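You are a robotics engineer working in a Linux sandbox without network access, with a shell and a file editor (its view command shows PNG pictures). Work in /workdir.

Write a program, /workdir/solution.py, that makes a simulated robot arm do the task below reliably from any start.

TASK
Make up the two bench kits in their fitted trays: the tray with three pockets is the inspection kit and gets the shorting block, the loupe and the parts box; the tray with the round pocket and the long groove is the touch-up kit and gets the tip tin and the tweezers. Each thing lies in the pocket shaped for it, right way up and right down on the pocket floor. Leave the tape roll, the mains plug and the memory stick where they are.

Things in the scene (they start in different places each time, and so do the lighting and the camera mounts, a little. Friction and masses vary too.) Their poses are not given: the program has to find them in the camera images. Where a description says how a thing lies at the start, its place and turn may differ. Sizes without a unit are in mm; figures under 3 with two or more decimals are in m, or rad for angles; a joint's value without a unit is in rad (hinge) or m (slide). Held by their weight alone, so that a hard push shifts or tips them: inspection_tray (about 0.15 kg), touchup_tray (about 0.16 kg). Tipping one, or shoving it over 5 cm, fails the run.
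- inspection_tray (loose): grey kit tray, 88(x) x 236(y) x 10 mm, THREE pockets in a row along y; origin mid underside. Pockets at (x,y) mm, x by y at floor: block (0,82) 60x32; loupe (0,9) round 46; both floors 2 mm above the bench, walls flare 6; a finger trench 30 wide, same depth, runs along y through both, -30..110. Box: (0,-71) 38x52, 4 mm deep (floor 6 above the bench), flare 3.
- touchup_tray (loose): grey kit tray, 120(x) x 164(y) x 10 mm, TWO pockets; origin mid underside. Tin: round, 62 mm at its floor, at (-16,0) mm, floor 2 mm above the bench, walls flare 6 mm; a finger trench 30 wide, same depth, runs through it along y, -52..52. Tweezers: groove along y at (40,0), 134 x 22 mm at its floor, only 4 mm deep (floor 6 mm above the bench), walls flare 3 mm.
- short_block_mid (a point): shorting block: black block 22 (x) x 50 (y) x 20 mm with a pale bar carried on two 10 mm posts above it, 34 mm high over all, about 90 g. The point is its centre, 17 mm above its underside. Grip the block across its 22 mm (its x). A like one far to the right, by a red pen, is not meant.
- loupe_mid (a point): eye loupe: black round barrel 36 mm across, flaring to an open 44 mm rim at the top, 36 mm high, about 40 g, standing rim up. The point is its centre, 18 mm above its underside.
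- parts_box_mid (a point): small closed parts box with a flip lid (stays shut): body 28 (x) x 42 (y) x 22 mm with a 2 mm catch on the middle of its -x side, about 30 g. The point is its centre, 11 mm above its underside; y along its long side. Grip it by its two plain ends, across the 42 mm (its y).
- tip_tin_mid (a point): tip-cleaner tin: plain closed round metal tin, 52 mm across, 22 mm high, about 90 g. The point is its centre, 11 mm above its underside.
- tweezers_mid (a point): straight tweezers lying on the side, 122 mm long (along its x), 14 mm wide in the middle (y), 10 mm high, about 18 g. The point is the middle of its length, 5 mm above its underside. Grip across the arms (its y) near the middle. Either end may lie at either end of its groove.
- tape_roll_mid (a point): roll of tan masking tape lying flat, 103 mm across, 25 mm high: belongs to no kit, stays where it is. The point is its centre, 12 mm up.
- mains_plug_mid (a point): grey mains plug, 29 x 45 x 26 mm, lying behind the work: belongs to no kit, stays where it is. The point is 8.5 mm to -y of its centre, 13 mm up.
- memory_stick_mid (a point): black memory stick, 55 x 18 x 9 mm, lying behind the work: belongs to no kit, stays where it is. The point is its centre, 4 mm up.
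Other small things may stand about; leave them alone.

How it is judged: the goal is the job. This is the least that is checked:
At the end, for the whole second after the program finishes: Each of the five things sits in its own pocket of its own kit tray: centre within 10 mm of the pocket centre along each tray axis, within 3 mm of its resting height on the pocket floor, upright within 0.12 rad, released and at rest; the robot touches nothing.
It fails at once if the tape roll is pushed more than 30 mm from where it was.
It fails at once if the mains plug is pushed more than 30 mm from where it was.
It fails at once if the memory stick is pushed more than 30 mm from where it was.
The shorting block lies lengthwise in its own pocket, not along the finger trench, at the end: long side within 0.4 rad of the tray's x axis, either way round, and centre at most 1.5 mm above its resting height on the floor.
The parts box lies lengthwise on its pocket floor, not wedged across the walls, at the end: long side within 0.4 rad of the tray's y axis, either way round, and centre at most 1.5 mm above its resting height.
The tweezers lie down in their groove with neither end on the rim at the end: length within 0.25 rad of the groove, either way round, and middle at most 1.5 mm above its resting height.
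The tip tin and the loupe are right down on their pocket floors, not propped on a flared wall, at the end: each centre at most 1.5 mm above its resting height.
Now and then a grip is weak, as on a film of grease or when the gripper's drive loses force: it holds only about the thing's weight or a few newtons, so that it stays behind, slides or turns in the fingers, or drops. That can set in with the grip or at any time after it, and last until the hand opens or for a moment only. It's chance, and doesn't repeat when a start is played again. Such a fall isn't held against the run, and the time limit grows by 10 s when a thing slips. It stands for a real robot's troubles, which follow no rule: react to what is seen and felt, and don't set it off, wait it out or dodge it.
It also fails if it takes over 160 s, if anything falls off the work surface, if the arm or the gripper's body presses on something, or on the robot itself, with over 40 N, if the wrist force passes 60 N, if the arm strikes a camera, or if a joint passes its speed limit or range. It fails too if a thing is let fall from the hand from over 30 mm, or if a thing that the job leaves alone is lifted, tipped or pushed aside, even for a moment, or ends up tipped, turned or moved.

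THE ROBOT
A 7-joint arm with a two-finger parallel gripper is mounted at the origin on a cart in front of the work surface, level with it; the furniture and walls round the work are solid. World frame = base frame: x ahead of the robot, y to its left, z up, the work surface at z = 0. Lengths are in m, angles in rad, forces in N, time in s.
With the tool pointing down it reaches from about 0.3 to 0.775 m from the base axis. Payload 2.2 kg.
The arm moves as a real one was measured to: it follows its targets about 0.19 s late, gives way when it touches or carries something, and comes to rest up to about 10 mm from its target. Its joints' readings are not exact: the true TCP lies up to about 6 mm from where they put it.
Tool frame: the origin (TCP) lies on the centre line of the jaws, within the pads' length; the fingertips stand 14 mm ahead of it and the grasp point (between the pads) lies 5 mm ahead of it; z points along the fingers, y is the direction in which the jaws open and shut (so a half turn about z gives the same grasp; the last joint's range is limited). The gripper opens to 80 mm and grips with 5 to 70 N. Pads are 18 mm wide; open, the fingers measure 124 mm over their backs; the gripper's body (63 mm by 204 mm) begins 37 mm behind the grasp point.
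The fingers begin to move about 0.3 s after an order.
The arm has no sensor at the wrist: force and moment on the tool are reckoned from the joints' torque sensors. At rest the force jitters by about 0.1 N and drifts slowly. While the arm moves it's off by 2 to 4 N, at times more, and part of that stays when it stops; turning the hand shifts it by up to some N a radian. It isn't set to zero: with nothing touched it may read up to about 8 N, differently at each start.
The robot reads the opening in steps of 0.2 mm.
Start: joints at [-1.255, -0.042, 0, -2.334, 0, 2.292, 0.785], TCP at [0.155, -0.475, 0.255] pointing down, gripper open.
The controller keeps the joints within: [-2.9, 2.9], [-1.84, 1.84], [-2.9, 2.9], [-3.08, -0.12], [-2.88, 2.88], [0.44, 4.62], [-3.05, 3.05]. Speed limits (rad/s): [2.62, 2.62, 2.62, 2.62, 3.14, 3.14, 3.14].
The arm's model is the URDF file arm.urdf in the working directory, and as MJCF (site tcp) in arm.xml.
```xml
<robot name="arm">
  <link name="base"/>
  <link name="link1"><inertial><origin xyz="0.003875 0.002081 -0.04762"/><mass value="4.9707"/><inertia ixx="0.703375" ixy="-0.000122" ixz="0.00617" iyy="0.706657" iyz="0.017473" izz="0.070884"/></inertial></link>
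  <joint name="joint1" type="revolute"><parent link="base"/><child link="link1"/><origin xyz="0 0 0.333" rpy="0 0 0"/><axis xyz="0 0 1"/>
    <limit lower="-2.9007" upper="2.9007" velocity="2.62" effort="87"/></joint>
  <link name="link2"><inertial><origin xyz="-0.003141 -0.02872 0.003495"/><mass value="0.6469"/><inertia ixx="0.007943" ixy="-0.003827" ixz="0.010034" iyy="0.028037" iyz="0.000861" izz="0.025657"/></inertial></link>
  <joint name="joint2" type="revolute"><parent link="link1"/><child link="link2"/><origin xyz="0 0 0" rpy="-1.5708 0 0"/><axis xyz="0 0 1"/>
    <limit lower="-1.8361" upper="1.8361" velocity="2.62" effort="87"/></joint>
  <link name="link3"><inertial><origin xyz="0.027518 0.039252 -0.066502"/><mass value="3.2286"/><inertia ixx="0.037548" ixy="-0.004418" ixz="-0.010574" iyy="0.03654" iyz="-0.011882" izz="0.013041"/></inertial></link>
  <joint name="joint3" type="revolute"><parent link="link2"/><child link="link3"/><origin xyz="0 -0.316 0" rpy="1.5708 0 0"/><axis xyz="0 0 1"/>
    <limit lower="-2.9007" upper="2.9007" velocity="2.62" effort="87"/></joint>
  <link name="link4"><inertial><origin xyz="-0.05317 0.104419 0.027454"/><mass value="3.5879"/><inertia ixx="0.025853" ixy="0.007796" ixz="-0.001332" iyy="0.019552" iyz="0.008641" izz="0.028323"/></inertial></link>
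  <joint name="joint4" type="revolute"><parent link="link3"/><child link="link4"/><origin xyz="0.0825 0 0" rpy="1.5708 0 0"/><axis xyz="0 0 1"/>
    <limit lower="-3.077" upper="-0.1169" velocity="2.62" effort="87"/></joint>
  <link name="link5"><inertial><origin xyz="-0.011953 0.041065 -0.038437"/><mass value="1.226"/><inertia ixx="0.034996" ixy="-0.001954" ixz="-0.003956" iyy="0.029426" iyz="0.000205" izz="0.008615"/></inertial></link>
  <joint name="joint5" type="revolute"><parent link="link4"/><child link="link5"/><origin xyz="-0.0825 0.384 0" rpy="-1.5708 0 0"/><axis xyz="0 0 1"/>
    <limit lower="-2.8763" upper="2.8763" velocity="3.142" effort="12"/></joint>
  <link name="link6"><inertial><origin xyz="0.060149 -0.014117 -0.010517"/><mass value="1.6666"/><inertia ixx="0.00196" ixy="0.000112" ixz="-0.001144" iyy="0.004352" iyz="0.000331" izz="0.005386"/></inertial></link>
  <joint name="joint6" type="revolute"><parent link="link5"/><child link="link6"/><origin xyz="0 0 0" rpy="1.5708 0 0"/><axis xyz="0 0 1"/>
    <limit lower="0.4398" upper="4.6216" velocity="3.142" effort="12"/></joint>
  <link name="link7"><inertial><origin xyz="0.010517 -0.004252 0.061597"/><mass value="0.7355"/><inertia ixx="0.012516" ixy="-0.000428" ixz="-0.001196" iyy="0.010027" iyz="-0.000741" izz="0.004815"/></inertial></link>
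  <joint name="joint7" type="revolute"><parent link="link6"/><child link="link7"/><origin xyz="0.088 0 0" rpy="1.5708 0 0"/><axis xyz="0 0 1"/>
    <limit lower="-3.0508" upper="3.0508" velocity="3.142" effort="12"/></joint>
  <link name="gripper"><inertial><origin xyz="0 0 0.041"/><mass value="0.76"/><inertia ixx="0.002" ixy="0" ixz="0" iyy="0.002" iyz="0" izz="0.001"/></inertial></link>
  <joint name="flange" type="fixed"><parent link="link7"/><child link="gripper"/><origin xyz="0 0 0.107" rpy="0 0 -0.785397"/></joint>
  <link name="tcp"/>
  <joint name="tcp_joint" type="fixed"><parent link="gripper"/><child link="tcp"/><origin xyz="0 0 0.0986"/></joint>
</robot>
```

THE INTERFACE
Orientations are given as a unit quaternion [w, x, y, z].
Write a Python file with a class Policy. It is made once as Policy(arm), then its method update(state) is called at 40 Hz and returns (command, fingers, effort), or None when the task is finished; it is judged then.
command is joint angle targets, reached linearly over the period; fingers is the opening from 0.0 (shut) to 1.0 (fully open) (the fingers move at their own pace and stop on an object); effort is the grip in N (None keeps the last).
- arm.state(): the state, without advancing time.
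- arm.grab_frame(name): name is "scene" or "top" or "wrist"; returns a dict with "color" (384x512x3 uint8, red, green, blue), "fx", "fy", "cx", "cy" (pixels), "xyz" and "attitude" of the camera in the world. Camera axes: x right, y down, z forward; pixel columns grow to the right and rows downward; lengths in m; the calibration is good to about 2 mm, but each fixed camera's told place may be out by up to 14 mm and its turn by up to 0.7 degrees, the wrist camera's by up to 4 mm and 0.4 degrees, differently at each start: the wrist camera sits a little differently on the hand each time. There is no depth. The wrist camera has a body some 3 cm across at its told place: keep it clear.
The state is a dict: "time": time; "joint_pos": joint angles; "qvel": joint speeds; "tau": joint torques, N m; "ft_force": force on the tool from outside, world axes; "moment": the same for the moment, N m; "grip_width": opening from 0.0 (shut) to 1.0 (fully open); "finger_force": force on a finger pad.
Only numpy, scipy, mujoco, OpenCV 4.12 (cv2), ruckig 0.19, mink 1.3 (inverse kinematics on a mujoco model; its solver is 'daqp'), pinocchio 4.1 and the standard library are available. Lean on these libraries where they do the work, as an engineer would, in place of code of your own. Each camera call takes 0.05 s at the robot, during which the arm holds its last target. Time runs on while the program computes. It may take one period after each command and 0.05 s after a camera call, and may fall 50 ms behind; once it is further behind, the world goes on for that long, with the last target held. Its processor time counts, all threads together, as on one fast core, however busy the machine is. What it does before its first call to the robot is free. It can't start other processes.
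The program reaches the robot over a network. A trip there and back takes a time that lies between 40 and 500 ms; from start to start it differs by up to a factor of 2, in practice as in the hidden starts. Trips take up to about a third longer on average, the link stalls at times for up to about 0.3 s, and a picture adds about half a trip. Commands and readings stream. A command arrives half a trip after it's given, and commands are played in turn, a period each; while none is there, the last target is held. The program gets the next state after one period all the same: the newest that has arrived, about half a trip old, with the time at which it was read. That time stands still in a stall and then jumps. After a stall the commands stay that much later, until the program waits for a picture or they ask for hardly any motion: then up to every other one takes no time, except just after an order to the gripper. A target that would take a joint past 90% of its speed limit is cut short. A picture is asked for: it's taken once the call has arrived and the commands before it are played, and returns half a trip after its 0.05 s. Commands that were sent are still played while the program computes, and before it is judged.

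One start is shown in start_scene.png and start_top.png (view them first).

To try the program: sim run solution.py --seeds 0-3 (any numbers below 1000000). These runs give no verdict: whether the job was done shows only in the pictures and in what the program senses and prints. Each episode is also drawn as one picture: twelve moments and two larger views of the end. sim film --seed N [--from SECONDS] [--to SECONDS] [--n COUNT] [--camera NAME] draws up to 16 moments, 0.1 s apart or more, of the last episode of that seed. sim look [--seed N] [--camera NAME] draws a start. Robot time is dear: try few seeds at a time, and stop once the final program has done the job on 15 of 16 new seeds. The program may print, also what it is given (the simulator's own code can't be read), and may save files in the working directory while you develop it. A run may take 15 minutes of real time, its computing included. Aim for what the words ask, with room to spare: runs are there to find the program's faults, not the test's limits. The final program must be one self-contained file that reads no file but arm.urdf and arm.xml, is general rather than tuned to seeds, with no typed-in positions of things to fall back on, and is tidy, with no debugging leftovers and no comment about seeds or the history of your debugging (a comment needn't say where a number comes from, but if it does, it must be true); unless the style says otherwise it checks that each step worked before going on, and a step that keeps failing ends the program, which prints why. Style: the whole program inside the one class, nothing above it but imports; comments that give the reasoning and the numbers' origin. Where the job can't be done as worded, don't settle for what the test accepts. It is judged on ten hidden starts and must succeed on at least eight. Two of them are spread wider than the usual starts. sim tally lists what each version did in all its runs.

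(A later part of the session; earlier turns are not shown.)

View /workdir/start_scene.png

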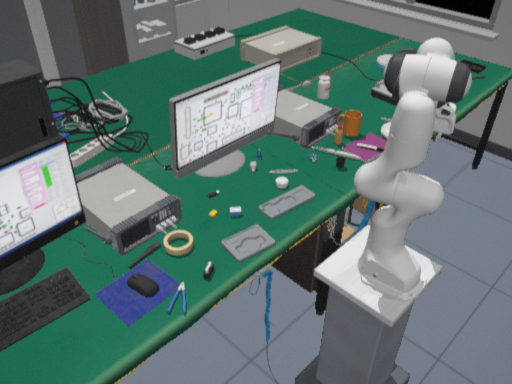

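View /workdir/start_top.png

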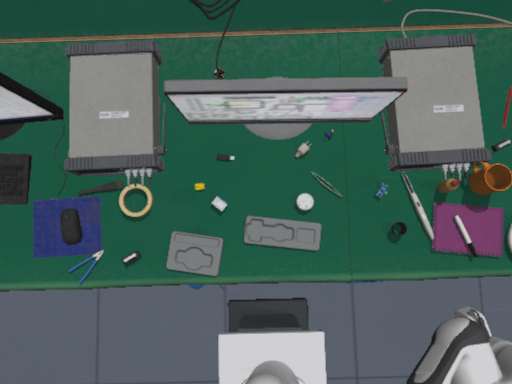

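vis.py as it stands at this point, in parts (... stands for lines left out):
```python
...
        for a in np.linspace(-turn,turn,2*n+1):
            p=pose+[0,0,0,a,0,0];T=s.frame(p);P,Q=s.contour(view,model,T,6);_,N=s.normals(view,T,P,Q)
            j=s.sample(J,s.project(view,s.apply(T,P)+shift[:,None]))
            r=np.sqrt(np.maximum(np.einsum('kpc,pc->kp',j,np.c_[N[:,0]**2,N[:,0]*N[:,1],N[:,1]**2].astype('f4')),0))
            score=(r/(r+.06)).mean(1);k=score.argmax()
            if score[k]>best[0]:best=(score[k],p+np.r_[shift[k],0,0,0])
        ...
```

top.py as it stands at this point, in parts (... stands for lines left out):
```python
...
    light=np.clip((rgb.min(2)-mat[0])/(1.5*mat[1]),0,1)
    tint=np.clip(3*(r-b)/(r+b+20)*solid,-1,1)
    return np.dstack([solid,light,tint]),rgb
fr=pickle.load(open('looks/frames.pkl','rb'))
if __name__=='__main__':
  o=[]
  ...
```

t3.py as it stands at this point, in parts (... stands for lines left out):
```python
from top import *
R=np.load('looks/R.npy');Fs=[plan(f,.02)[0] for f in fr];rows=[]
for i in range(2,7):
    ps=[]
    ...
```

```bash
cd /workdir; cat > solution.py <<'E'
import itertools
from types import SimpleNamespace

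import cv2
import mink
import mujoco
import numpy as np
import ruckig
from scipy.optimize import least_squares
from scipy.spatial.transform import Rotation


class Policy:
    """Makes up the two bench kits.

    The top camera gives rough places and a map of the clutter. The wrist camera gives the exact
    poses, by fitting each thing's outline to the picture's edges. Every thing is looked at,
    gripped, carried, checked in the hand, set down and looked at again, until it is seen seated.

    A pose is [x, y, z, yaw, rx, ry]: a turn about z, then a tilt (rotation vector, world axes).
    A thing's frame is at the middle of its underside, its y along the direction it is gripped in.
    The hand's frame is between the fingertips, z up the hand, x towards the camera, y along the jaws.
    Steps that take time are generators which yield once per control period.
    """

    class Failure(Exception):
        """The job can't go on."""

    DT = 0.025
    DEADLINE = 156.0      # the 160 s allowed, less time to let go and back off
    TRIES = 5             # grips per thing before giving up
    OPEN = 0.080
    TIP = 0.014           # fingertips ahead of the TCP
    PAD = 0.009           # half a pad: its middle is this far from its tip and sides
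    TRAY_TOP = 0.010
    CLUTTER_TOP = 0.030   # a little above the tape roll (25 mm) and the plug (26 mm)
    LOOK_HEIGHT = 0.075   # fingertips; the whole tweezers fit in the picture from here
    MAX_LEAN = 0.45       # leaning further would bring the hand's body down among the clutter

    # Sizes and pockets (x, y, floor height, yaw) from the task, in mm. "tip" is the fingertips' height
    # above the underside: above the pocket's rim wherever the thing is tall enough. "skew" is how far
    # (rad) the closing jaws may have to turn the thing; a box-like one would jam corner to corner.
    # Listed in the preferred order: the tweezers' fingers need the room beside the empty tin pocket.
    THINGS = {
        "tweezers": dict(size=(122, 14, 10), tray="touchup", pocket=(40, 0, 6, np.pi / 2), floor=(134, 22),
                         tip=3.5, skew=1.0),
        "tin": dict(size=(52, 52, 22), tray="touchup", pocket=(-16, 0, 2, 0), floor=(62, 62), tip=10, skew=0),
        "box": dict(size=(28, 42, 22), tray="inspection", pocket=(0, -71, 6, 0), floor=(38, 52), tip=8, skew=0.3),
        "block": dict(size=(50, 22, 34), tray="inspection", pocket=(0, 82, 2, 0), floor=(60, 32), tip=9, skew=0.4),
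        "loupe": dict(size=(44, 44, 36), tray="inspection", pocket=(0, 9, 2, 0), floor=(46, 46), tip=10, skew=0),
    }
    TRAYS = {"inspection": (88, 236), "touchup": (120, 164)}
    ROUND = ("tin", "loupe")

    # Keep-out boxes (low corner, high corner) round the fixed furniture that is taller than the clutter,
    # triangulated from the cameras' pictures.
    FURNITURE = np.array([
        [(0.773, -0.345, 0.070), (0.90, 0.235, 0.45)],   # monitor, lower part
        [(0.755, -0.345, 0.220), (0.90, 0.235, 0.45)],   # monitor, upper part: it leans forward
        [(0.646, 0.298, 0.0), (1.10, 0.62, 0.11)],       # left instrument
        [(0.600, 0.350, 0.0), (0.66, 0.44, 0.05)],       # the plugs in its front
        [(0.625, -0.70, 0.0), (1.10, -0.356, 0.11)],     # right instrument
        [(0.530, -0.72, 0.0), (0.64, -0.525, 0.11)],     # bottle and mug
        [(0.430, 0.560, 0.0), (0.56, 0.64, 0.045)],      # mouse
    ])

    # The plan view of the bench: its extent and cell size. The top camera resolves about 3 mm.
    PLAN_LOW, PLAN_HIGH, CELL = np.array([0.24, -0.58]), np.array([0.80, 0.58]), 0.002

    # The arm acts like springs and dampers on its joints (Q) and on its flange (X), with dry friction
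    # and a small torque bias in each joint. This model matches a logged run to about 2 mrad.
    KQ, KX = np.array([40, 30, 50, 25, 35, 25, 10.0]), np.array([750, 750, 750, 15, 15, 15.0])
    DQ, DX = np.array([4, 6, 5, 5, 3, 2, 1.0]), np.array([37, 37, 37, 2, 2, 2.0])
    FRICTION = np.array([0.42, 1.5, 0.42, 0.9, 0.4, 0.75, 0.3])
    BIAS = np.array([0.05, 0.4, -0.1, -0.83, 0, -0.03, 0])
    SPEED_LIMIT = np.array([2.62, 2.62, 2.62, 2.62, 3.14, 3.14, 3.14])

    def __init__(self, arm):
        cv2.setNumThreads(1)
        self.arm = arm
        self.model = mujoco.MjModel.from_xml_path("arm.xml")
        self.data = mujoco.MjData(self.model)
        self.ik = mink.Configuration(self.model)
        self.ik_task = mink.FrameTask("tcp", "site", 1.0, 1.0)
        # Keeping joints 3 and 5 near zero fixes the spare freedom and avoids the wrist's singularity.
        self.ik_posture = mink.PostureTask(self.model, cost=np.array([0, 0, 0.01, 0, 0.01, 0, 0]))
        self.ik_posture.set_target(np.zeros(7))
        self.shapes = self.make_shapes()
        self.plan_xy = np.dstack(np.meshgrid(*(np.arange(a, b, self.CELL) for a, b in
                                               zip(self.PLAN_LOW, self.PLAN_HIGH)), indexing="ij"))
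        self.pose = {}          # where each tray and thing is believed to be
        self.opening, self.effort = self.OPEN, 25.0
        self.held = None        # the grip: name, pose in the hand, width
        self.delays = []
        self.steps = None

    def update(self, state):
        self.state = state
        if self.steps is None:
            self.q = self.last_q = self.last_command = np.array(state["joint_pos"])
            self.last_speed, self.side, self.trim = np.zeros((3, 7))
            self.target = self.as_pose(self.hand())
            self.steps = self.run()
        try:
            next(self.steps)
        except StopIteration:
            return None
        return self.command(), self.opening / self.OPEN, self.effort

    def say(self, text):
        print(f"{self.state['time']:6.1f} s  {text}")

    # ------------------------------------------------------------------ the job

    def run(self):
        try:
            yield from self.survey()
            tries = dict.fromkeys(self.THINGS, 0)
            todo = list(self.THINGS)
            while todo:
                name = self.choose_next(todo)
                yield from self.locate(name)
                while not self.seated(name):
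                    tries[name] += 1
                    if tries[name] > self.TRIES:
                        raise self.Failure(f"the {name} is not in its pocket after {self.TRIES} tries")
                    yield from self.transfer(name)
                    yield from self.locate(name)
                self.say(f"{name} seated")
                todo.remove(name)
                if not todo:
                    todo = yield from self.inspect()
            self.say("both kits are complete")
        except self.Failure as why:
            self.say(f"giving up: {why}")

    def survey(self):
        """Finds everything in the top picture, then measures the hand's camera and both trays."""
        top = self.view_of(self.grab("top"))
        frame = self.grab("wrist")
        self.told_mount = np.linalg.inv(self.hand()) @ self.view_of(frame).camera
        self.mount = self.told_mount
        features = self.plan_features(top)
        self.candidates = {name: self.match(features, name) for name in (*self.TRAYS, *self.THINGS)}
        self.pose = {name: found.pop(0) for name, found in self.candidates.items()}
        for tray in self.TRAYS:
            self.pose[tray] = self.tray_in_top_view(top, tray)
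        rough = {tray: self.pose[tray] for tray in self.TRAYS}
        self.map_clutter(top)
        for tray in sorted(self.TRAYS, key=lambda t: rough[t][1]):
            yield from self.measure_tray(tray)
        # The trays, now seen by both cameras, show how far the top camera's told pose is out.
        seen, true = (np.vstack([self.apply(self.frame(poses[t]), self.shapes[t].parts[0])[:, :2]
                                 for t in self.TRAYS]) for poses in (rough, self.pose))
        self.top_error = cv2.estimateAffinePartial2D(seen, true)[0]
        self.bench_z = np.mean([self.pose[tray][2] for tray in self.TRAYS])
        for name in self.THINGS:
            self.pose[name] = self.from_top(self.pose[name])
        to_cells = np.array([[0, 1, -self.PLAN_LOW[1]], [1, 0, -self.PLAN_LOW[0]], [0, 0, self.CELL]]) / self.CELL
        warp = to_cells @ np.vstack([self.top_error, (0, 0, 1)]) @ np.linalg.inv(to_cells)
        self.clutter = cv2.warpAffine(self.clutter, warp[:2], self.clutter.shape[::-1], flags=cv2.INTER_NEAREST)

    def from_top(self, pose):
        return np.r_[self.top_error @ np.r_[pose[:2], 1], self.bench_z, pose[3:]]

    def measure_tray(self, tray):
        for height in (0.14, 0.17):     # the 236 mm tray fits in the picture, with 30 mm of doubt
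            yield from self.travel(np.r_[self.pose[tray][:2] - (0.02, 0), height, 0, 0, 0])
            yield from self.settle()
            if self.mount is self.told_mount:
                self.calibrate_mount()
            view = self.look()
            pose = self.search(view, self.shapes[tray], self.pose[tray], 0.036, 0.03)
            pose, score = self.fit(view, self.shapes[tray], pose, (0.01, 0.01, 0.006, 0.1, 0, 0))
            if score > 0.6:
                self.pose[tray] = pose
                return
        raise self.Failure(f"can't make out the {tray} tray")

    def choose_next(self, todo):
        """The first thing with a roomy grip, else the least cramped: moving one may free another."""
        costs = []
        for name in todo:
            costs.append(self.plan_grip(name).cost)
            if costs[-1] < 1.0:
                break
        return todo[int(np.argmin(costs))]

    def locate(self, name):
        """Measures a thing's pose from close above, looking more widely if it isn't where expected."""
        for attempt in range(4):
            wide = attempt % 2 == 1
            guess = self.pose[name]
            yield from self.travel(self.plan_look(name, 0.13 if wide else self.LOOK_HEIGHT))
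            yield from self.settle()
            view = self.look(name)
            pose, score = self.find(view, name, guess, wide)
            if score > (0.55 if self.tray_under(pose) else 0.68):   # edges are fainter against a tray
                self.pose[name] = pose
                return
            self.say(f"{name} not seen where expected (match {score:.2f})")
            if wide:
                self.pose[name] = self.from_top(self.candidates[name].pop(0))
        raise self.Failure(f"can't find the {name}")

    def find(self, view, name, guess, wide):
        shape, spin = self.shapes[name], float(name not in self.ROUND)
        start = np.r_[guess[:4], 0, 0]
        start = self.search(view, shape, start, 0.06 if wide else 0.016, spin * (np.pi / 2 if wide else 0.3))
        fits = []
        for half_turn in (0, np.pi) if name == "tweezers" else (0,):
            pose = start + (0, 0, 0, half_turn, 0, 0)
            fits.append(self.fit(view, shape, pose, (0.01, 0.01, 0.004, 0.2 * spin, 0, 0)))
        return max(fits, key=lambda fit: fit[1])

    def tray_under(self, pose):
        for tray, size in self.TRAYS.items():
            local = self.apply(np.linalg.inv(self.frame(self.pose[tray])), pose[:3])
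            if np.all(np.abs(local[:2]) < np.array(size) / 2000):
                return tray
        return None

    def pocket(self, name):
        thing = self.THINGS[name]
        x, y, z, yaw = thing["pocket"]
        return self.frame(self.pose[thing["tray"]]) @ self.frame((x / 1000, y / 1000, z / 1000, yaw, 0, 0))

    def seated(self, name):
        """True if the thing's whole underside is within its pocket's floor: then no wall can prop it."""
        local = np.linalg.inv(self.pocket(name)) @ self.frame(self.pose[name])
        outline = self.shapes[name].parts[0]
        outline = self.apply(local, outline[outline[:, 2] < 0.004])[:, :2]
        half = np.array(self.THINGS[name]["floor"]) / 2000
        over = np.linalg.norm(outline, axis=1) - half[0] if name in self.ROUND else np.abs(outline) - half
        return over.max() < 0 and local[2, 3] < 0.006 and local[2, 2] > np.cos(0.1)

    def inspect(self):
        """A last look at both kits, since placing one thing may disturb another. Returns what is amiss."""
        amiss = []
        for tray in sorted(self.TRAYS, key=lambda t: abs(self.pose[t][1] - self.target[1])):
            yield from self.travel(np.r_[self.pose[tray][:2] - (0.04, 0), 0.12, 0, 0, 0])
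            yield from self.settle()
            frame = self.grab("wrist")
            for name in (n for n, thing in self.THINGS.items() if thing["tray"] == tray):
                pose, score = self.find(self.look(name, frame), name, self.pose[name], False)
                if score > 0.55:
                    self.pose[name] = pose
                if score <= 0.55 or not self.seated(name):
                    amiss.append(name)
        fresh = [name for name in amiss if name not in self.rechecked]
        self.rechecked += tuple(fresh)
        return fresh

    rechecked = ()

    def transfer(self, name):
        """One try at taking a thing to its pocket. The caller checks the outcome."""
        grip = self.plan_grip(name)
        if not np.isfinite(grip.cost):
            raise self.Failure(f"no room for the hand at the {name}")
        if (yield from self.pick(name, grip)):
            if grip.crosswise:
                self.say(f"no room to grip the {name} properly here: moving it to a free spot first")
            yield from self.place(name, self.free_spot(name) if grip.crosswise else None)
        yield from self.let_go()

    def pick(self, name, grip):
        self.opening = grip.opening
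        yield from self.travel(grip.pose + (0, 0, 0.04, 0, 0, 0), skip=(name,))
        yield from self.settle(0.002)
        yield from self.fingers_still()
        if not (yield from self.move(grip.pose, 0.08, self.force_guard())):
            self.say(f"the fingers met something on the way down to the {name}")
            return False
        yield from self.settle(0.0015)
        self.opening = 0.0
        yield from self.fingers_still()
        width = self.state["grip_width"] * self.OPEN
        if abs(width - grip.width) > 0.006:
            self.say(f"bad grip on the {name}: {width * 1000:.0f} mm wide")
            return False
        # The jaws have centred the thing and squared it up.
        inside = self.as_pose(np.linalg.inv(self.hand()) @ self.frame(np.r_[self.pose[name][:3], grip.yaw, 0, 0]))
        inside[1] = 0
        self.held = SimpleNamespace(name=name, inside=inside, width=width)
        return True

    def dropped(self):
        """True once the fingers have closed past the held thing; notes where that happened."""
        held = self.held
        if held and self.state["grip_width"] * self.OPEN < held.width - 0.006:
            self.say(f"the {held.name} slipped out of the hand")
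            pose = self.as_pose(self.hand() @ self.frame(held.inside))
            self.pose[held.name] = np.r_[pose[:2], self.bench_z, pose[3], 0, 0]
            self.held = None
        return self.held is None

    def place(self, name, spot):
        """Carries the held thing to its pocket, or to a spot on the bench, and lowers it on to the floor."""
        def goal():
            return self.pocket(name) if spot is None else spot

        pose = self.plan_release(name, goal())
        # Carried as low as the clutter allows, a thing that slips is least likely to tumble or roll away.
        lifts = pose[2] - goal()[2, 3] + self.bench_z + np.array([0.024, 0.044, 0.054, 0.09])
        if not (yield from self.travel(pose, lifts[2:] if name == "tweezers" else lifts, (name,), self.dropped)):
            return
        yield from self.settle()
        self.check_in_hand(name)
        if self.dropped():
            return
        pose = self.plan_release(name, goal())
        if not (yield from self.move(pose + (0, 0, 0.012, 0, 0, 0), 0.1, self.dropped)):
            return
        yield from self.settle(0.001)
        blocked = self.force_guard()
        # Aiming 2 mm too low presses with about 2 N, so that the thing is down before it is let go.
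        yield from self.move(pose - (0, 0, 0.002, 0, 0, 0), 0.05, lambda: self.dropped() or blocked())
        yield from self.settle()

    def check_in_hand(self, name):
        """Measures how the thing sits in the fingers, in case it has slid or turned."""
        view = self.look(name)
        view.camera = self.mount
        held = self.held
        pose, score = max((self.fit(view, self.shapes[name], held.inside + (0, 0, 0, turn, 0, 0),
                                    (0.005, 0.001, 0.003, 0, 0, 0.1), (14, 8, 5, 3, 3))
                           for turn in (0,)), key=lambda fit: fit[1])
        self.in_hand_debug = pose - held.inside, score
        if score > 0.55 and (np.linalg.norm((pose - held.inside)[:3]) > 0.003 or abs(pose[5] - held.inside[5]) > 0.08):
            self.say(f"the {name} has shifted in the fingers")
            held.inside = pose

    def let_go(self):
        """Opens just enough to free the thing without touching its neighbours, and rises clear."""
        if self.held:
            pose = self.as_pose(self.hand() @ self.frame(self.held.inside))
            self.pose[self.held.name], self.held = np.r_[pose[:4], 0, 0], None
        self.opening = min(self.state["grip_width"] * self.OPEN + 0.009, self.OPEN)
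        yield from self.fingers_still()
        yield from self.move(np.r_[self.target[:2], max(self.target[2], self.LOOK_HEIGHT), self.target[3:]], 0.2)
        self.opening = self.OPEN

    # ------------------------------------------------------------------ planning

    def obstacles(self, skip=()):
        """For each height class of obstacle, the distance from every plan cell to the nearest one."""
        layers = {self.TRAY_TOP: np.zeros_like(self.clutter), self.CLUTTER_TOP: self.clutter.copy(),
                  0.038: np.zeros_like(self.clutter)}       # the loupe in its pocket
        for name, pose in self.pose.items():
            if name not in skip:
                points = self.apply(self.frame(pose), np.vstack(self.shapes[name].parts))
                top = min(layers, key=lambda h: abs(h - 0.004 - (points[:, 2].max() - self.bench_z)))
                cv2.fillConvexPoly(layers[top], cv2.convexHull(self.cells(points).round().astype(np.int32)), 1)
        return {top: cv2.distanceTransform(1 - layer, cv2.DIST_L2, 5) * self.CELL for top, layer in layers.items()}

    bench_z = 0.0

    def cells(self, points):
        return ((points[..., :2] - self.PLAN_LOW) / self.CELL)[..., ::-1]

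    def room(self, obstacles, points, radii=0.0):
        """Least clearance from the things on the bench, for each row of spheres."""
        cells = self.cells(points).astype(np.float32)
        gaps = [np.maximum(cv2.remap(far, cells[..., 0], cells[..., 1], cv2.INTER_LINEAR,
                                     borderMode=cv2.BORDER_REPLICATE) - self.CELL / 2,
                           points[..., 2] - self.bench_z - top) for top, far in obstacles.items()]
        return (np.min(gaps, axis=0) - radii).min(axis=1)

    def hand_room(self, obstacles, poses, openings):
        """Clearance of the hand at each pose: from the things on the bench, and from the furniture."""
        frames = self.frames(poses)
        fingers, body = self.shapes["fingers"], self.shapes["hand"]
        spread = np.sign(fingers[:, 1:2]) * (0, 0.5, 0) * np.broadcast_to(openings, len(poses))[:, None, None]
        fingers, spheres = self.apply(frames, fingers + spread), self.apply(frames, body[:, :3])
        low = np.minimum(self.room(obstacles, fingers), self.room(obstacles, spheres, body[:, 3]))
        tall = np.full(len(poses), 1.0)
        for lo, hi in self.FURNITURE:
            if np.all(spheres.min(axis=(0, 1)) < hi + 0.09) and np.all(spheres.max(axis=(0, 1)) > lo - 0.09):
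                out = np.maximum(lo - spheres, spheres - hi)
                far = np.linalg.norm(np.maximum(out, 0), axis=2) + np.minimum(out.max(axis=2), 0)
                tall = np.minimum(tall, (far - body[:, 3]).min(axis=1))
        return low, tall

    @staticmethod
    def crowding(room, wanted):
        """A cost that rises from 0 at the wanted clearance to 10 at none."""
        return 10 * np.maximum(1 - room / wanted, 0) ** 2

    def wind(self, poses):
        """Gives each yaw the value that joint 7 can turn to; returns a cost for turning and for straining."""
        bearing = np.arctan2(poses[:, 1], poses[:, 0])
        turn = (poses[:, 3] - bearing + np.pi * 3 / 4) % (2 * np.pi) - np.pi    # minus joint 7's angle
        poses[:, 3] = bearing + turn + np.pi / 4
        lean = np.linalg.norm(poses[:, 4:], axis=1)
        wrist = np.linalg.norm(self.apply(self.frames(poses), np.array([[0, 0, 0.22]]))[:, 0, :2], axis=1)
        strained = (np.abs(turn) > 2.85 - lean) | (wrist < 0.31)
        return 0.08 * np.abs(poses[:, 3] - self.target[3]) + 100 * strained

    def plan_grip(self, name):
        """The best of many grips. Near the monitor or a neighbour the hand may have to lean, stand to
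        one side, or come askew and let the jaws turn the thing."""
        thing, pose = self.THINGS[name], self.pose[name]
        outline, height = self.shapes[name].outline, thing["size"][2] / 1000
        turns = np.arange(4) * np.pi / 2 if name != "tweezers" else np.array([0, np.pi])
        if name in self.ROUND:
            turns = np.arange(24) * np.pi / 12
        skews = np.unique(np.linspace(-1, 1, 11 if name == "tweezers" else 5) * thing["skew"])
        obstacles = self.obstacles((name, self.tray_under(pose)))
        best = None
        for skew_set, leans, shifts in (((0,), (0,), (0,)), (skews, np.linspace(-1, 1, 5) * self.MAX_LEAN,
                                                            (0, -0.004, 0.004, -0.012, 0.012, -0.024, 0.024))):
            rows = []
            for turn, skew in itertools.product(turns, skew_set):
                turned = self.apply(self.frame((0, 0, 0, -turn - skew, 0, 0)), outline)
                half = np.abs(turned[np.abs(turned[:, 0]) < 0.012 + height / 2, 1]).max()
                rows += [(turn, skew, lean, shift, gap, 2 * (half + gap + abs(shift)))
                         for lean, shift, gap in itertools.product(leans, shifts, (0.009, 0.005))]
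            rows = np.array(rows)
            turn, skew, lean, shift, gap, opening = rows[rows[:, 5] <= self.OPEN].T
            yaw = pose[3] + turn + skew
            jaws = np.c_[-np.sin(yaw), np.cos(yaw)]
            # The pads' middles go to the same height whatever the lean, their corners 2 mm clear.
            pad = np.maximum(thing["tip"] / 1000 + self.PAD, self.PAD * (np.cos(lean) + np.abs(np.sin(lean))) + 0.002)
            poses = np.c_[pose[:2] + shift[:, None] * jaws, pose[2] + pad, yaw, lean[:, None] * jaws]
            poses[:, :3] -= self.PAD * self.frames(poses)[:, :3, 2]
            crosswise = (np.abs(np.sin(turn)) > 0.5) & (name not in self.ROUND)
            cost = self.wind(poses) + 2 * np.abs(skew) + 1.5 * np.abs(lean) + 40 * np.abs(shift)
            cost += 0.5 * (gap < 0.009) + 4 * crosswise
            low, tall = self.hand_room(obstacles, poses, opening)
            swept = np.full(len(poses), 1.0)
            for part in (0.35, 0.7, 1.0):
                moved = np.c_[pose[:2] + part * shift[:, None] * jaws, pose[2] + 0 * yaw, pose[3] + part * skew, 0 * jaws]
                swept = np.minimum(swept, self.room(obstacles, self.apply(self.frames(moved), outline[::3])))
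            swept[(skew == 0) & (shift == 0)] = 1.0
            cost += self.crowding(low, 0.007) + self.crowding(tall, 0.014) + self.crowding(swept, 0.008)
            cost[(low < 0) | (tall < 0) | (swept < 0) | (cost > 100)] = np.inf
            k = cost.argmin()
            width = 0.040 if name == "loupe" else thing["size"][0 if crosswise[k] else 1] / 1000
            best = SimpleNamespace(cost=cost[k], pose=poses[k], opening=opening[k], width=width,
                                   yaw=pose[3] + skew[k], crosswise=crosswise[k])
            self.grip_debug = np.r_[turn[k], skew[k], lean[k], shift[k], gap[k], low[k], tall[k], swept[k]]
            if best.cost < 0.5:
                break
        return best

    def plan_look(self, name, height):
        """A roomy pose from which the camera sees the thing, turned ready for the next step if possible."""
        pose = self.pose[name]
        ready = self.target[3] if self.tray_under(pose) else self.plan_grip(name).pose[3]
        turn, ahead, aside = np.array(list(itertools.product(
            np.arange(-5, 7) * np.pi / 6, (0, 0.03, 0.06, 0.09), (0, -0.04, 0.04)))).T
        c, s = np.cos(ready + turn), np.sin(ready + turn)
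        poses = np.c_[pose[0] - ahead * c + aside * s, pose[1] - ahead * s - aside * c, height + 0 * c,
                      ready + turn, 0 * c, 0 * c]
        cost = self.wind(poses) + 0.3 * np.abs(turn) + 2 * ahead + 6 * np.abs(aside)
        cost += self.crowding(self.hand_room(self.obstacles(), poses, self.OPEN)[1], 0.03)
        return poses[cost.argmin()]

    def plan_release(self, name, goal):
        """The hand's pose that puts the held thing at the goal, either way round (any, if it is round)."""
        turns = np.arange(12) * np.pi / 6 if name in self.ROUND else np.array([0, np.pi])
        back = np.linalg.inv(self.frame(self.held.inside))
        poses = np.array([self.as_pose(goal @ self.frame((0, 0, 0, turn, 0, 0)) @ back) for turn in turns])
        cost = self.wind(poses)
        if name in self.ROUND:      # the fingers belong in the trench
            cost += np.abs(np.sin(poses[:, 3] - self.as_pose(goal)[3]))
        low, tall = self.hand_room(self.obstacles((name, *self.TRAYS)), poses, self.held.width + 0.009)
        return poses[(cost + self.crowding(low, 0.005) + self.crowding(tall, 0.02)).argmin()]

    def free_spot(self, name):
        """The nearest bare spot well away from the furniture and the bench's edge, with room for any grip."""
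        far = np.min(list(self.obstacles((name,)).values()), axis=0)
        x, y = self.plan_xy.transpose(2, 0, 1)
        cost = np.linalg.norm(self.plan_xy - self.pose[name][:2], axis=2) + 20 * np.maximum(0.065 - far, 0)
        cost[(x < 0.40) | (x > np.where(np.abs(y) < 0.18, 0.64, 0.52)) | (np.abs(y) > 0.4)] = np.inf
        k = np.unravel_index(cost.argmin(), cost.shape)
        return self.frame((x[k], y[k], self.bench_z, self.pose[name][3], 0, 0))

    def route(self, goal, heights, skip):
        """Waypoints to above the goal: at the lowest clear height, drawing back from the furniture if need be."""
        obstacles = self.obstacles(skip)
        opening = self.held.width if self.held else self.OPEN
        options = []
        for height, limit in itertools.product(heights, (1.0, 0.64, 0.58, 0.50)):
            start, end = (np.r_[p[:2], max(p[2], height), p[3:]] for p in (self.target, goal))
            points = [start, *(np.r_[min(p[0], limit), p[1:]] for p in (start, end)), end]
            poses = np.vstack([np.linspace(a, b, 2 + int(np.abs((b - a) * (100, 100, 100, 12, 12, 12)).max()))
                               for a, b in zip(points, points[1:])])
            low, tall = self.hand_room(obstacles, poses, opening)
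            if self.held:
                carried = self.apply(self.frame(self.held.inside), self.shapes[self.held.name].outline)
                low = np.minimum(low, self.room(obstacles, self.apply(self.frames(poses), carried)))
            spare = min(low.min() - 0.012, tall.min() - min(0.02, tall[0] - 0.002, tall[-1] - 0.002))
            if spare >= 0:
                return points
            options.append((spare, points))
        return max(options, key=lambda option: option[0])[1]

    # ------------------------------------------------------------------ motion

    def hand(self):
        """The hand's frame according to the joints' readings."""
        self.data.qpos[:] = self.state["joint_pos"]
        mujoco.mj_kinematics(self.model, self.data)
        frame = np.eye(4)
        frame[:3, :3] = self.data.site_xmat[0].reshape(3, 3) * (1, -1, -1)
        frame[:3, 3] = self.data.site_xpos[0] - self.TIP * frame[:3, 2]
        return frame

    def aim(self, pose):
        frame = self.frame(pose)
        self.ik_task.set_target(mink.SE3.from_rotation_and_translation(
            mink.SO3.from_matrix(frame[:3, :3] * (1, -1, -1)), frame[:3, 3] + self.TIP * frame[:3, 2]))
        self.ik.update(self.q)
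        for _ in range(2):
            step = mink.solve_ik(self.ik, [self.ik_task, self.ik_posture], 1.0, "daqp", damping=1e-5, limits=[])
            self.ik.integrate_inplace(step, 1.0)
        low, high = self.model.jnt_range.T
        self.q, self.target = np.clip(self.ik.q, low + 0.06, high - 0.06), np.array(pose)

    def springs(self):
        """The arm's stiffness and damping in joint space, at the present target."""
        self.data.qpos[:] = self.q
        mujoco.mj_forward(self.model, self.data)
        jac = np.zeros((6, 7))
        mujoco.mj_jacBody(self.model, self.data, jac[:3], jac[3:], self.model.site_bodyid[0])
        return (jac.T * self.KX) @ jac + np.diag(self.KQ), (jac.T * self.DX) @ jac + np.diag(self.DQ)

    def command(self):
        """Leads the target by the spring travel needed to overcome inertia, damping and friction.
        That brings the arm to rest about 1 mm from the target instead of 5 to 10."""
        speed = (self.q - self.last_q) / self.DT
        stiffness, damping = self.springs()
        inertial = np.zeros(7)
        mujoco.mj_mulM(self.model, self.data, inertial, (speed - self.last_speed) / self.DT)
        # Friction opposes each joint's latest motion; it changes sides over 1 mrad, in 4 periods at least.
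        self.side = np.clip(self.side + np.clip((self.q - self.last_q) / 0.0005, -0.5, 0.5), -1, 1)
        torque = inertial + damping @ speed + self.FRICTION * self.side + self.BIAS + self.trim
        most = 0.8 * self.SPEED_LIMIT * self.DT
        change = self.q + np.linalg.solve(stiffness, torque) - self.last_command
        self.last_q, self.last_speed = self.q, speed
        self.last_command = self.last_command + np.clip(change, -most, most)
        return self.last_command

    def move(self, goal, speed=0.35, stop=None):
        """A straight, jerk-limited move. Brakes and returns False as soon as stop() is true."""
        if np.abs(goal - self.target).max() < 1e-4:
            return True
        move = ruckig.InputParameter(6)
        move.current_position, move.target_position = list(self.target), list(goal)
        move.max_velocity = [speed] * 3 + [1.5, 0.6, 0.6]
        move.max_acceleration = [1.0] * 3 + [4.0, 2.0, 2.0]
        move.max_jerk = [6.0] * 3 + [20.0, 10.0, 10.0]
        move.synchronization = ruckig.Synchronization.Phase
        path = ruckig.Trajectory(6)
        ruckig.Ruckig(6).calculate(move, path)
        self.trim = np.zeros(7)
        time, rate, stopped = 0.0, 1.0, False
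        while time < path.duration and rate > 0:
            stopped = stopped or bool(stop and stop())
            rate -= stopped * (0.1 if speed > 0.1 else 0.5)
            time = min(time + max(rate, 0) * self.DT, path.duration)
            self.aim(path.at_time(time)[0])
            yield
        return not stopped

    def travel(self, goal, heights=(0.05, 0.075, 0.12), skip=(), stop=None):
        for point in self.route(goal, heights, skip):
            if not (yield from self.move(point, 0.3 if self.held else 0.38, stop)):
                return False
        return True

    def force_guard(self):
        """A test for having run into something. The force reading wanders by up to 4 N in motion."""
        rest = np.array(self.state["ft_force"])
        return lambda: np.linalg.norm(self.state["ft_force"] - rest) > 10

    def wait(self, least, done, most):
        """Waits for the last command's effect to come back over the link, then until done() or too late."""
        start = self.state["time"] + np.median(self.delays) + least
        while self.state["time"] < start or not (done() or self.state["time"] > start + most):
            yield

    def settle(self, tolerance=None):
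        """Waits for the arm to rest; given a tolerance, also works off what friction left of the move."""
        for attempt in range(3):
            yield from self.wait(0.08 + 0.15 * (attempt > 0), lambda: np.abs(self.state["qvel"]).max() < 0.012 and
                                 np.abs(self.state["joint_pos"] - self.q).max() < 0.03, 0.8)
            if tolerance is None or attempt == 2 or np.linalg.norm(self.hand()[:3, 3] - self.target[:3]) < tolerance:
                return
            # A joint that is out gets the torque that would move it the right way; the rest keep theirs.
            error = self.q - self.state["joint_pos"]
            now = self.springs()[0] @ error + self.FRICTION * self.side + self.trim
            way = np.sign(error)
            torque = np.where(np.abs(error) < 0.0008, now, way * np.maximum(way * now, 0.9 * self.FRICTION))
            self.side = np.clip(torque / self.FRICTION, -1, 1)
            self.trim = torque - self.FRICTION * self.side

    def fingers_still(self):
        """Waits until the fingers have reached their order or stopped on something."""
        widths = []

        def done():
            widths.append((self.state["time"], self.state["grip_width"] * self.OPEN))
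            earlier = [w for t, w in widths if t < widths[-1][0] - 0.12]
            return abs(widths[-1][1] - self.opening) < 0.001 or (earlier and abs(earlier[-1] - widths[-1][1]) < 0.0003)

        if abs(self.state["grip_width"] * self.OPEN - self.opening) > 0.001:
            yield from self.wait(0.25, done, 2.0)

    # ------------------------------------------------------------------ geometry

    @staticmethod
    def frames(poses):
        poses = np.asarray(poses, float)
        turn = Rotation.from_rotvec(np.c_[poses[:, 4:], 0 * poses[:, 0]]) * Rotation.from_euler("z", poses[:, 3:4])
        frames = np.tile(np.eye(4), (len(poses), 1, 1))
        frames[:, :3, :3], frames[:, :3, 3] = turn.as_matrix(), poses[:, :3]
        return frames

    @staticmethod
    def frame(pose):
        c, s = np.cos(pose[3]), np.sin(pose[3])
        frame = np.eye(4)
        frame[:3, :3] = cv2.Rodrigues(np.array([pose[4], pose[5], 0.0]))[0] @ ((c, -s, 0), (s, c, 0), (0, 0, 1))
        frame[:3, 3] = pose[:3]
        return frame

    @staticmethod
    def as_pose(frame):
        up = frame[:3, 2]
        tilt = np.array([-up[1], up[0], 0]) / np.sinc(np.arccos(np.clip(up[2], -1, 1)) / np.pi)
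        level = cv2.Rodrigues(-tilt)[0] @ frame[:3, :3]
        return np.r_[frame[:3, 3], np.arctan2(level[1, 0], level[0, 0]), tilt[:2]]

    @staticmethod
    def apply(frame, points):
        shift = frame[:3, 3] if frame.ndim == 2 else frame[:, None, :3, 3]
        return points @ np.swapaxes(frame[..., :3, :3], -1, -2) + shift

    @staticmethod
    def ring(length, width, z, radius=0, x=0, y=0):
        """A level rectangle with rounded corners, given in mm."""
        arc = np.linspace(0, np.pi / 2, 1 if radius == 0 else 4 if radius < 12 else 9)
        return np.array([(x + sx * (length / 2 - radius) + radius * np.cos(a + k * np.pi / 2),
                          y + sy * (width / 2 - radius) + radius * np.sin(a + k * np.pi / 2), z)
                         for k, (sx, sy) in enumerate(((1, 1), (-1, 1), (-1, -1), (1, -1))) for a in arc]) / 1000

    def make_shapes(self):
        """Shapes as convex parts, plus marks: lines that show as edges inside the silhouette.
        Main sizes are the task's; drafts, radii and tapers were measured in wrist pictures."""
        def shape(parts, marks=()):
            parts = [np.vstack(part) for part in parts]
            hull = cv2.convexHull(np.vstack(parts)[:, :2].astype(np.float32))[:, 0]
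            outline = np.vstack([np.linspace(a, b, 1 + int(np.linalg.norm(b - a) / 0.003), endpoint=False)
                                 for a, b in zip(hull, np.roll(hull, -1, axis=0))])
            return SimpleNamespace(parts=parts, marks=[np.vstack([m, m[0]]) for m in marks],
                                   outline=np.c_[outline, np.zeros(len(outline))])

        ring = self.ring
        shapes = {tray: shape([(ring(x, y, 0, 10), ring(x - 4, y - 4, 10, 8))]) for tray, (x, y) in self.TRAYS.items()}
        shapes["block"] = shape([(ring(50, 22, 0), ring(50, 22, 20)), (ring(40, 10, 20, 5), ring(40, 10, 34, 5))],
                                [ring(40, 9, 34, 4.5)])
        shapes["loupe"] = shape([(ring(36, 36, 0, 18), ring(36, 36, 20, 18)),
                                 (ring(36, 36, 20, 18), ring(44, 44, 36, 22))])
        shapes["box"] = shape([(ring(28, 42, 0), ring(28, 42, 22))], [ring(28, 42, 22)])
        shapes["tin"] = shape([(ring(52, 52, 0, 26), ring(52, 52, 22, 26))])
        shapes["tweezers"] = shape([(ring(40, 14, 0), ring(40, 14, 10), ring(0, 3, 0, x=-61), ring(0, 3, 10, x=-61),
                                     ring(0, 3, 3.5, x=61), ring(0, 3, 6.5, x=61))])
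        # Points on the shut fingers, and spheres (x, y, z, radius) on the hand's body, camera and wrist.
        shapes["fingers"] = np.array([(x * half, side * y, z) for side in (1, -1) for x in (-1, 0, 1)
                                      for half, y, z in ((9, 0.1, 0), (9, 8, 0), (9, 15, 0), (9, 16, 15),
                                                         (11, 20, 24), (12, 22, 46))]) / 1000
        body = [(sx * x, sy * y, z, 0) for sx in (1, -1) for sy in (1, -1) for z in (46, 68, 90, 112)
                for x, y in ((22, 102), (27, 80), (32, 55), (32, 20))]
        shapes["hand"] = np.array(body + [(78, 0, 93, 22), (0, 0, 150, 50), (0, 0, 220, 55), (0, 0, 280, 55)]) / 1000
        return shapes

    # ------------------------------------------------------------------ pictures

    def grab(self, camera):
        before = self.arm.state()["time"]
        frame = self.arm.grab_frame(camera)
        self.state = self.arm.state()
        # A picture takes about as long as a command's effect takes to show in the state.
        self.delays.append(min(self.state["time"] - before, 0.8))
        return frame

    @staticmethod
    def view_of(frame):
        """A picture with its camera. Colour ratios don't change in a shadow, so they count most."""
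        camera = np.eye(4)
        camera[:3, :3] = Rotation.from_quat(frame["attitude"], scalar_first=True).as_matrix()
        camera[:3, 3] = frame["xyz"]
        rgb = frame["color"].astype(np.float32)
        r, g, b = cv2.split(np.log(rgb + 12))
        return SimpleNamespace(camera=camera, rgb=rgb, tones=cv2.merge([g - r, b - g, (r + g + b) / 6]),
                               focal=np.array([frame["fx"], frame["fy"]]), centre=np.array([frame["cx"], frame["cy"]]),
                               free=np.ones(rgb.shape[:2], np.uint8))

    @staticmethod
    def project(view, points):
        local = (points - view.camera[:3, 3]) @ view.camera[:3, :3]
        return local[..., :2] / np.maximum(local[..., 2:], 0.01) * view.focal + view.centre

    @staticmethod
    def sample(image, pixels):
        pixels = pixels.astype(np.float32)
        return cv2.remap(image, pixels[..., 0], pixels[..., 1], cv2.INTER_LINEAR)

    def hide(self, view, points, margin=7):
        hull = cv2.convexHull(self.project(view, points).clip(-5000, 5000).round().astype(np.int32))
        cv2.fillConvexPoly(view.free, hull, 0)
        cv2.polylines(view.free, [hull], True, 0, margin)

    def calibrate_mount(self):
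        """The open fingers' edges are known in the hand's frame, so they show where the camera really sits."""
        edges = (((9, 41.5, 0.5), (9, 54, 0.5)), ((9, 55, 2), (9, 55.3, 14)), ((9, 49.9, 2), (9, 50.2, 14)),
                 ((-9, 42, 15), (-9, 48, 15)), ((7, 50, 15), (-7, 49.2, 15)))      # mm, measured in wrist pictures
        fingers = SimpleNamespace(parts=[], marks=[np.array(e) * (1, s, 1) / 1000 for e in edges for s in (1, -1)])
        view = self.view_of(self.grab("wrist"))
        view.camera = self.told_mount
        pose = self.search(view, fingers, np.zeros(6), 0.006, 0)
        pose, score = self.fit(view, fingers, pose, (0.004, 0.004, 0.004, 0.012, 0.005, 0), (8, 6, 4, 3, 3))
        if score > 0.6:
            self.mount = np.linalg.inv(self.frame(pose)) @ self.told_mount

    def look(self, name=None, frame=None):
        """A wrist picture for measuring one thing: the fingers and the other things are masked out.
        Any picture also refines the clutter map and the pose of the tray below, which may have been nudged."""
        view = self.view_of(frame or self.grab("wrist"))
        hand = view.camera @ np.linalg.inv(self.told_mount)
        view.camera = hand @ self.mount
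        for side in (1, -1):
            points = self.shapes["fingers"][self.shapes["fingers"][:, 1] * side > 0]
            points = points + (0, side * self.state["grip_width"] * self.OPEN / 2, 0)
            self.hide(view, self.apply(hand, np.vstack([points, points + (0, side * 0.002, 0.01)])))
        if name is None:
            return view
        bare = (self.greenness(view.rgb) > 0.25) & (view.free > 0)
        ground = self.project(view, np.dstack([self.plan_xy, np.full(self.clutter.shape, self.bench_z)]))
        self.clutter[self.sample(cv2.erode(bare.astype(np.uint8), np.ones((5, 5))), ground) > 0] = 0
        for other in self.THINGS:
            if other != name and self.tray_under(self.pose[other]):
                self.hide(view, self.apply(self.frame(self.pose[other]), np.vstack(self.shapes[other].parts)))
        tray = self.tray_under(self.as_pose(hand))
        if tray:
            free = view.free.copy()
            where = hand @ self.frame(self.held.inside) if self.held else self.frame(self.pose[name])
            self.hide(view, self.apply(where, np.vstack(self.shapes[name].parts)))
            pose, score = self.fit(view, self.shapes[tray], self.pose[tray], (0.002, 0.002, 0.001, 0.02, 0, 0), (12, 6, 3, 3))
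            if score > 0.7:
                self.pose[tray] = pose
            view.free = free
        return view

    def contour(self, view, shape, frame, step):
        """Points on the shape's visible outline and marks, and for each a point just further along."""
        pixels = [self.project(view, self.apply(frame, part)).astype(np.float32) for part in shape.parts]
        hulls = [cv2.convexHull(p, returnPoints=False).ravel() for p in pixels]
        lines = [part[np.r_[hull, hull[0]]] for part, hull in zip(shape.parts, hulls)] + shape.marks
        found = []
        for i, line in enumerate(lines):
            lengths = np.linalg.norm(np.diff(self.project(view, self.apply(frame, line)), axis=0), axis=1)
            # Short sides get several points too: only its two small ends fix the tweezers lengthwise.
            counts = np.where(lengths < 2, 0, np.clip(lengths / step, 2 if len(line) > 16 else 5, 30)).astype(int)
            at = np.concatenate([k + (np.arange(n) + 0.5) / max(n, 1) for k, n in enumerate(counts)])
            pairs = np.array([[np.interp(a, np.arange(len(line)), c) for c in line.T] for a in (at, at + 0.01)])
            pairs = pairs.transpose(2, 0, 1)
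            for j in range(len(hulls) if i < len(hulls) else 0):
                if j != i:      # a part's outline doesn't show where another part overlaps it
                    pairs = pairs[[cv2.pointPolygonTest(pixels[j][hulls[j]], tuple(p), True) < 0.5
                                   for p in self.project(view, self.apply(frame, pairs[:, 0]))]]
            found.append(pairs)
        pairs = np.vstack(found)
        here, further = self.project(view, self.apply(frame, pairs)).transpose(1, 0, 2)
        normals = (further - here)[:, ::-1] * (1, -1)
        return pairs[:, 0], here, normals / (np.linalg.norm(normals, axis=1, keepdims=True) + 1e-12)

    def search(self, view, shape, pose, reach, turn):
        """The pose on a grid round the given one at which the outline lies on the most edges."""
        blurred = cv2.GaussianBlur(view.tones, (0, 0), 2)
        gx, gy = (cv2.Sobel(blurred, -1, *order, scale=1 / 8) for order in ((1, 0), (0, 1)))
        tensor = np.dstack([(gx * gx).sum(2), 2 * (gx * gy).sum(2), (gy * gy).sum(2)]) * view.free[..., None]
        steps = np.arange(-reach, reach + 1e-6, 0.002 if reach < 0.03 else 0.003)
        shifts = np.array([(x, y, 0) for x in steps for y in steps])
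        radius = np.linalg.norm(shape.outline, axis=1).max() if turn else 0
        best, best_score = pose, -1
        for angle in np.linspace(-turn, turn, 2 * int(np.ceil(turn * radius / 0.003)) + 1):
            trial = pose + (0, 0, 0, angle, 0, 0)
            points, _, n = self.contour(view, shape, self.frame(trial), 6)
            values = self.sample(tensor, self.project(view, self.apply(self.frame(trial), points) + shifts[:, None]))
            across = np.sqrt(np.maximum(np.einsum("kpc,pc->kp", values, n[:, [0, 0, 1]] * n[:, [0, 1, 1]]), 0))
            scores = (across / (across + 0.06)).mean(axis=1)    # saturating: a long edge beats a strong one
            if scores.max() > best_score:
                best, best_score = trial + np.r_[shifts[scores.argmax()], 0, 0, 0], scores.max()
        return best

    def fit(self, view, shape, pose, doubt, spans=(7, 5, 3, 3)):
        """Pulls the outline on to the nearest edges, sought within each span (pixels) in turn.
        doubt is how far each part of the pose may be out (0: fixed). Returns the pose and the share
        of the visible outline that then lies on an edge."""
        doubt = np.array(doubt, float)
        basis = np.diag(doubt)[doubt > 0]
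        x = np.zeros(len(basis))
        tones = cv2.GaussianBlur(view.tones, (0, 0), 0.8)
        for span in spans:
            points, pixels, normals = self.contour(view, shape, self.frame(pose + x @ basis), 4)
            seen = self.sample(view.free, pixels[None])[0] > 0
            if seen.sum() < max(12, len(seen) / 8):
                return pose, 0.0
            points, pixels, normals = points[seen], pixels[seen], normals[seen]
            offsets = np.arange(-span - 2, span + 2.1, 0.5)
            rays = pixels[:, None] + offsets[:, None] * normals[:, None]
            edge, slope = (np.linalg.norm(np.gradient(self.sample(image, rays), 0.5, axis=1), axis=2)
                           for image in (tones, view.rgb))
            peak = (edge / (edge + 0.1) * np.exp(-0.35 * (offsets / span) ** 2))[:, 3:-3].argmax(axis=1) + 3
            rows = np.arange(len(peak))
            clear = edge[rows, peak] > 0.03     # about three times the picture's noise
            # The logarithm shifts an edge towards its dark side, so its exact place comes from the plain colours.
            window = peak[:, None] + np.arange(-3, 4)
            weights = slope[rows[:, None], window] ** 2 + 1e-9
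            goals = pixels + normals * ((offsets[window] * weights).sum(axis=1) / weights.sum(axis=1))[:, None]

            def misses(x):
                return ((self.project(view, self.apply(self.frame(pose + x @ basis), points)) - goals) * normals).sum(1)

            def residuals(x):
                miss = misses(x)[clear]
                return np.r_[miss / np.sqrt(1 + (4 * miss / span) ** 2), 2 * x]     # strays count little

            x = least_squares(residuals, x, method="lm", max_nfev=60, x_scale=1.0).x
        return pose + x @ basis, float(np.mean(clear & (np.abs(misses(x)) < 1.5)))

    # ------------------------------------------------------------------ the top picture

    @staticmethod
    def greenness(rgb):
        """About 0.4 on the mat, lit or shaded; 0 on anything grey, black or white."""
        r, g, b = cv2.split(rgb)
        return (g - np.maximum(r, (r + b) / 2)) / (g + 5)

    def plan_features(self, top, height=0.02):
        """The top picture as a plan at the given height. Channels: not mat, pale, warm or cold tint."""
        rgb = self.sample(top.rgb, self.project(top, np.dstack([self.plan_xy, 0 * self.plan_xy[..., 0] + height])))
        mat, green = np.median(rgb, axis=(0, 1)), self.greenness(rgb)
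        solid = np.clip(1.7 - 2 * green / np.median(green), 0, 1)
        pale = np.clip((rgb.min(axis=2) - mat[0]) / (1.5 * mat[1]), 0, 1)
        tint = np.clip(3 * solid * (rgb[..., 0] - rgb[..., 2]) / (rgb[..., 0] + rgb[..., 2] + 20), -1, 1)
        return solid, pale, tint

    def template(self, name, x, y):
        """How a thing looks in the plan's first two channels, blur included; x and y in mm."""
        def box(length, width):
            return (np.abs(x) < length / 2) & (np.abs(y) < width / 2)

        def lens(length, width):
            return np.abs(y) < width / 2 * (1 - (2 * x / length) ** 2)

        r = np.hypot(x, y)
        if name in self.TRAYS:
            return box(*self.TRAYS[name]), 0.55 * box(*self.TRAYS[name])
        arms = lens(128, 18) * np.where(lens(90, 7), 0.2, 1)
        return {"block": (box(53, 25), 0.9 * box(40, 10)), "box": (box(33, 46), box(28, 42)), "tin": (r < 28, r < 26),
                "loupe": ((r < 23) * np.where(r < 14, 0.15, 0.9), 0 * r), "tweezers": (0.75 * arms, 0.3 * arms)}[name]

    def match(self, features, name):
        """The three best places for a thing in the plan, best first. A bare margin round it counts too."""
        half = int((np.linalg.norm(self.shapes[name].outline, axis=1).max() + 0.015) / self.CELL)
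        x, y = np.mgrid[-half:half + 1, -half:half + 1] * self.CELL * 1000
        energy = sum(channel ** 2 for channel in features)
        angles = np.linspace(-np.pi / 2, np.pi / 2, 1 if name in self.ROUND else 12 if half < 25 else 30, endpoint=False)
        costs = []
        for a in angles:
            solid, pale = (cv2.GaussianBlur(np.float32(t), (3, 3), 0.6) for t in
                           self.template(name, x * np.cos(a) + y * np.sin(a), y * np.cos(a) - x * np.sin(a)))
            window = cv2.dilate(np.float32(solid > 0.05), cv2.getStructuringElement(cv2.MORPH_ELLIPSE, (9, 9)))
            costs.append((cv2.filter2D(energy, -1, window) - 2 * cv2.filter2D(features[0], -1, solid)
                          - 2 * cv2.filter2D(features[1], -1, pale)) / (solid ** 2 + pale ** 2).sum())
        cost, which = np.min(costs, axis=0), np.argmin(costs, axis=0)
        x, y = self.plan_xy.transpose(2, 0, 1)
        cost[(x < 0.29) | (x > 0.765) | (np.hypot(x, y) > 0.79)] = np.inf       # off the bench or out of reach
        found = []
        for _ in range(3):
            k = np.unravel_index(cost.argmin(), cost.shape)
            found.append(np.array([x[k], y[k], 0, angles[which[k]], 0, 0]))
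            cost[np.hypot(x - x[k], y - y[k]) < 0.04] = np.inf
        return found

    def tray_in_top_view(self, top, tray):
        """A tray's exact pose as the top camera has it. The pockets' walls tell its two ends apart."""
        pose = self.fit(top, self.shapes[tray], self.pose[tray], (0.01, 0.01, 0, 0.1, 0, 0), (4, 3, 2, 2))[0]
        grey = top.rgb.mean(axis=2).astype(np.uint8)
        lines = cv2.absdiff(grey, cv2.medianBlur(grey, 7)).astype(np.float32)
        walls = []
        for name, thing in self.THINGS.items():
            if thing["tray"] == tray:
                x, y, z, yaw = thing["pocket"]
                length, width = np.array(thing["floor"])[::-1 if yaw else 1] + 0.75 * (10 - z)      # half way up the flare
                corners = self.ring(length, width, 8, length / 2 if name in self.ROUND else 0, x, y)
                walls += [np.linspace(a, b, int(np.linalg.norm(b - a) / 0.002))
                          for a, b in zip(corners, np.roll(corners, -1, axis=0))]
        ways = [pose, pose + (0, 0, 0, np.pi, 0, 0)]
        self.way_debug = [self.sample(lines, self.project(top, self.apply(self.frame(p), np.vstack(walls)))[None]).mean() for p in ways]
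        return ways[int(np.argmax(self.way_debug))]

    def map_clutter(self, top):
        """Marks every cell of the bench that holds something other than the trays and the five things."""
        solid = self.plan_features(top, 0.01)[0] > 0.5
        on_bench = np.maximum.accumulate(cv2.erode(np.uint8(~solid), np.ones((3, 31))), axis=0) | (self.plan_xy[..., 0] > 0.36)
        known = np.zeros(solid.shape, np.uint8)
        for name, pose in self.pose.items():
            points = self.apply(self.frame(pose), self.shapes[name].outline)
            cv2.fillConvexPoly(known, cv2.convexHull(self.cells(points).round().astype(np.int32)), 1)
        known = cv2.dilate(known, cv2.getStructuringElement(cv2.MORPH_ELLIPSE, (13, 13)))
        clutter = cv2.morphologyEx(np.uint8(solid & (on_bench > 0) & (known == 0)), cv2.MORPH_OPEN, np.ones((2, 2)))
        self.clutter = cv2.dilate(clutter, np.ones((3, 3)))
E
cat > t7.py <<'E'
import pickle,time,numpy as np,cv2
from solution import Policy
np.set_printoptions(precision=3,suppress=True,linewidth=200)
fr=pickle.load(open('looks/frames.pkl','rb'));R=np.load('looks/R.npy');ims=[];ways=[];P=[]
names=['inspection','touchup','block','loupe','box','tin','tweezers']
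for s,f in enumerate(fr):
    f['xyz']=f['xyz']-[.004,.002,0]
    p=Policy(None);t=time.process_time();top=p.view_of(f);F=p.plan_features(top)
    p.pose={n:p.match(F,n)[0] for n in names}
    for k,n in enumerate(names):
        if np.linalg.norm(p.pose[n][:2]-R[s,k,2:4])>.015:print('DIFF',s,n)
    for n in p.TRAYS:p.pose[n]=p.tray_in_top_view(top,n);ways.append(p.way_debug[0]/p.way_debug[1])
    p.map_clutter(top);t1=time.process_time()-t;p.target=np.r_[.5,0,.1,0,0,0]
    for n in p.THINGS:
        t=time.process_time();g=p.plan_grip(n)
        if g.cost>1:print(s,n,p.pose[n][:2],round(g.cost,1),p.grip_debug,round(time.process_time()-t,2))
    P.append((p.pose,p.clutter))
    if s<20:ims.append(np.dstack([(v<=0)*255 for v in p.obstacles().values()])[::-1,::-1].astype('u1'))
print(t1,np.sort(ways)[:10]);pickle.dump(P,open('looks/P.pkl','wb'))
cv2.imwrite('m.png',np.vstack([np.hstack(ims[3*r:3*r+3]) for r in range(6)]))
E
python t7.py
```

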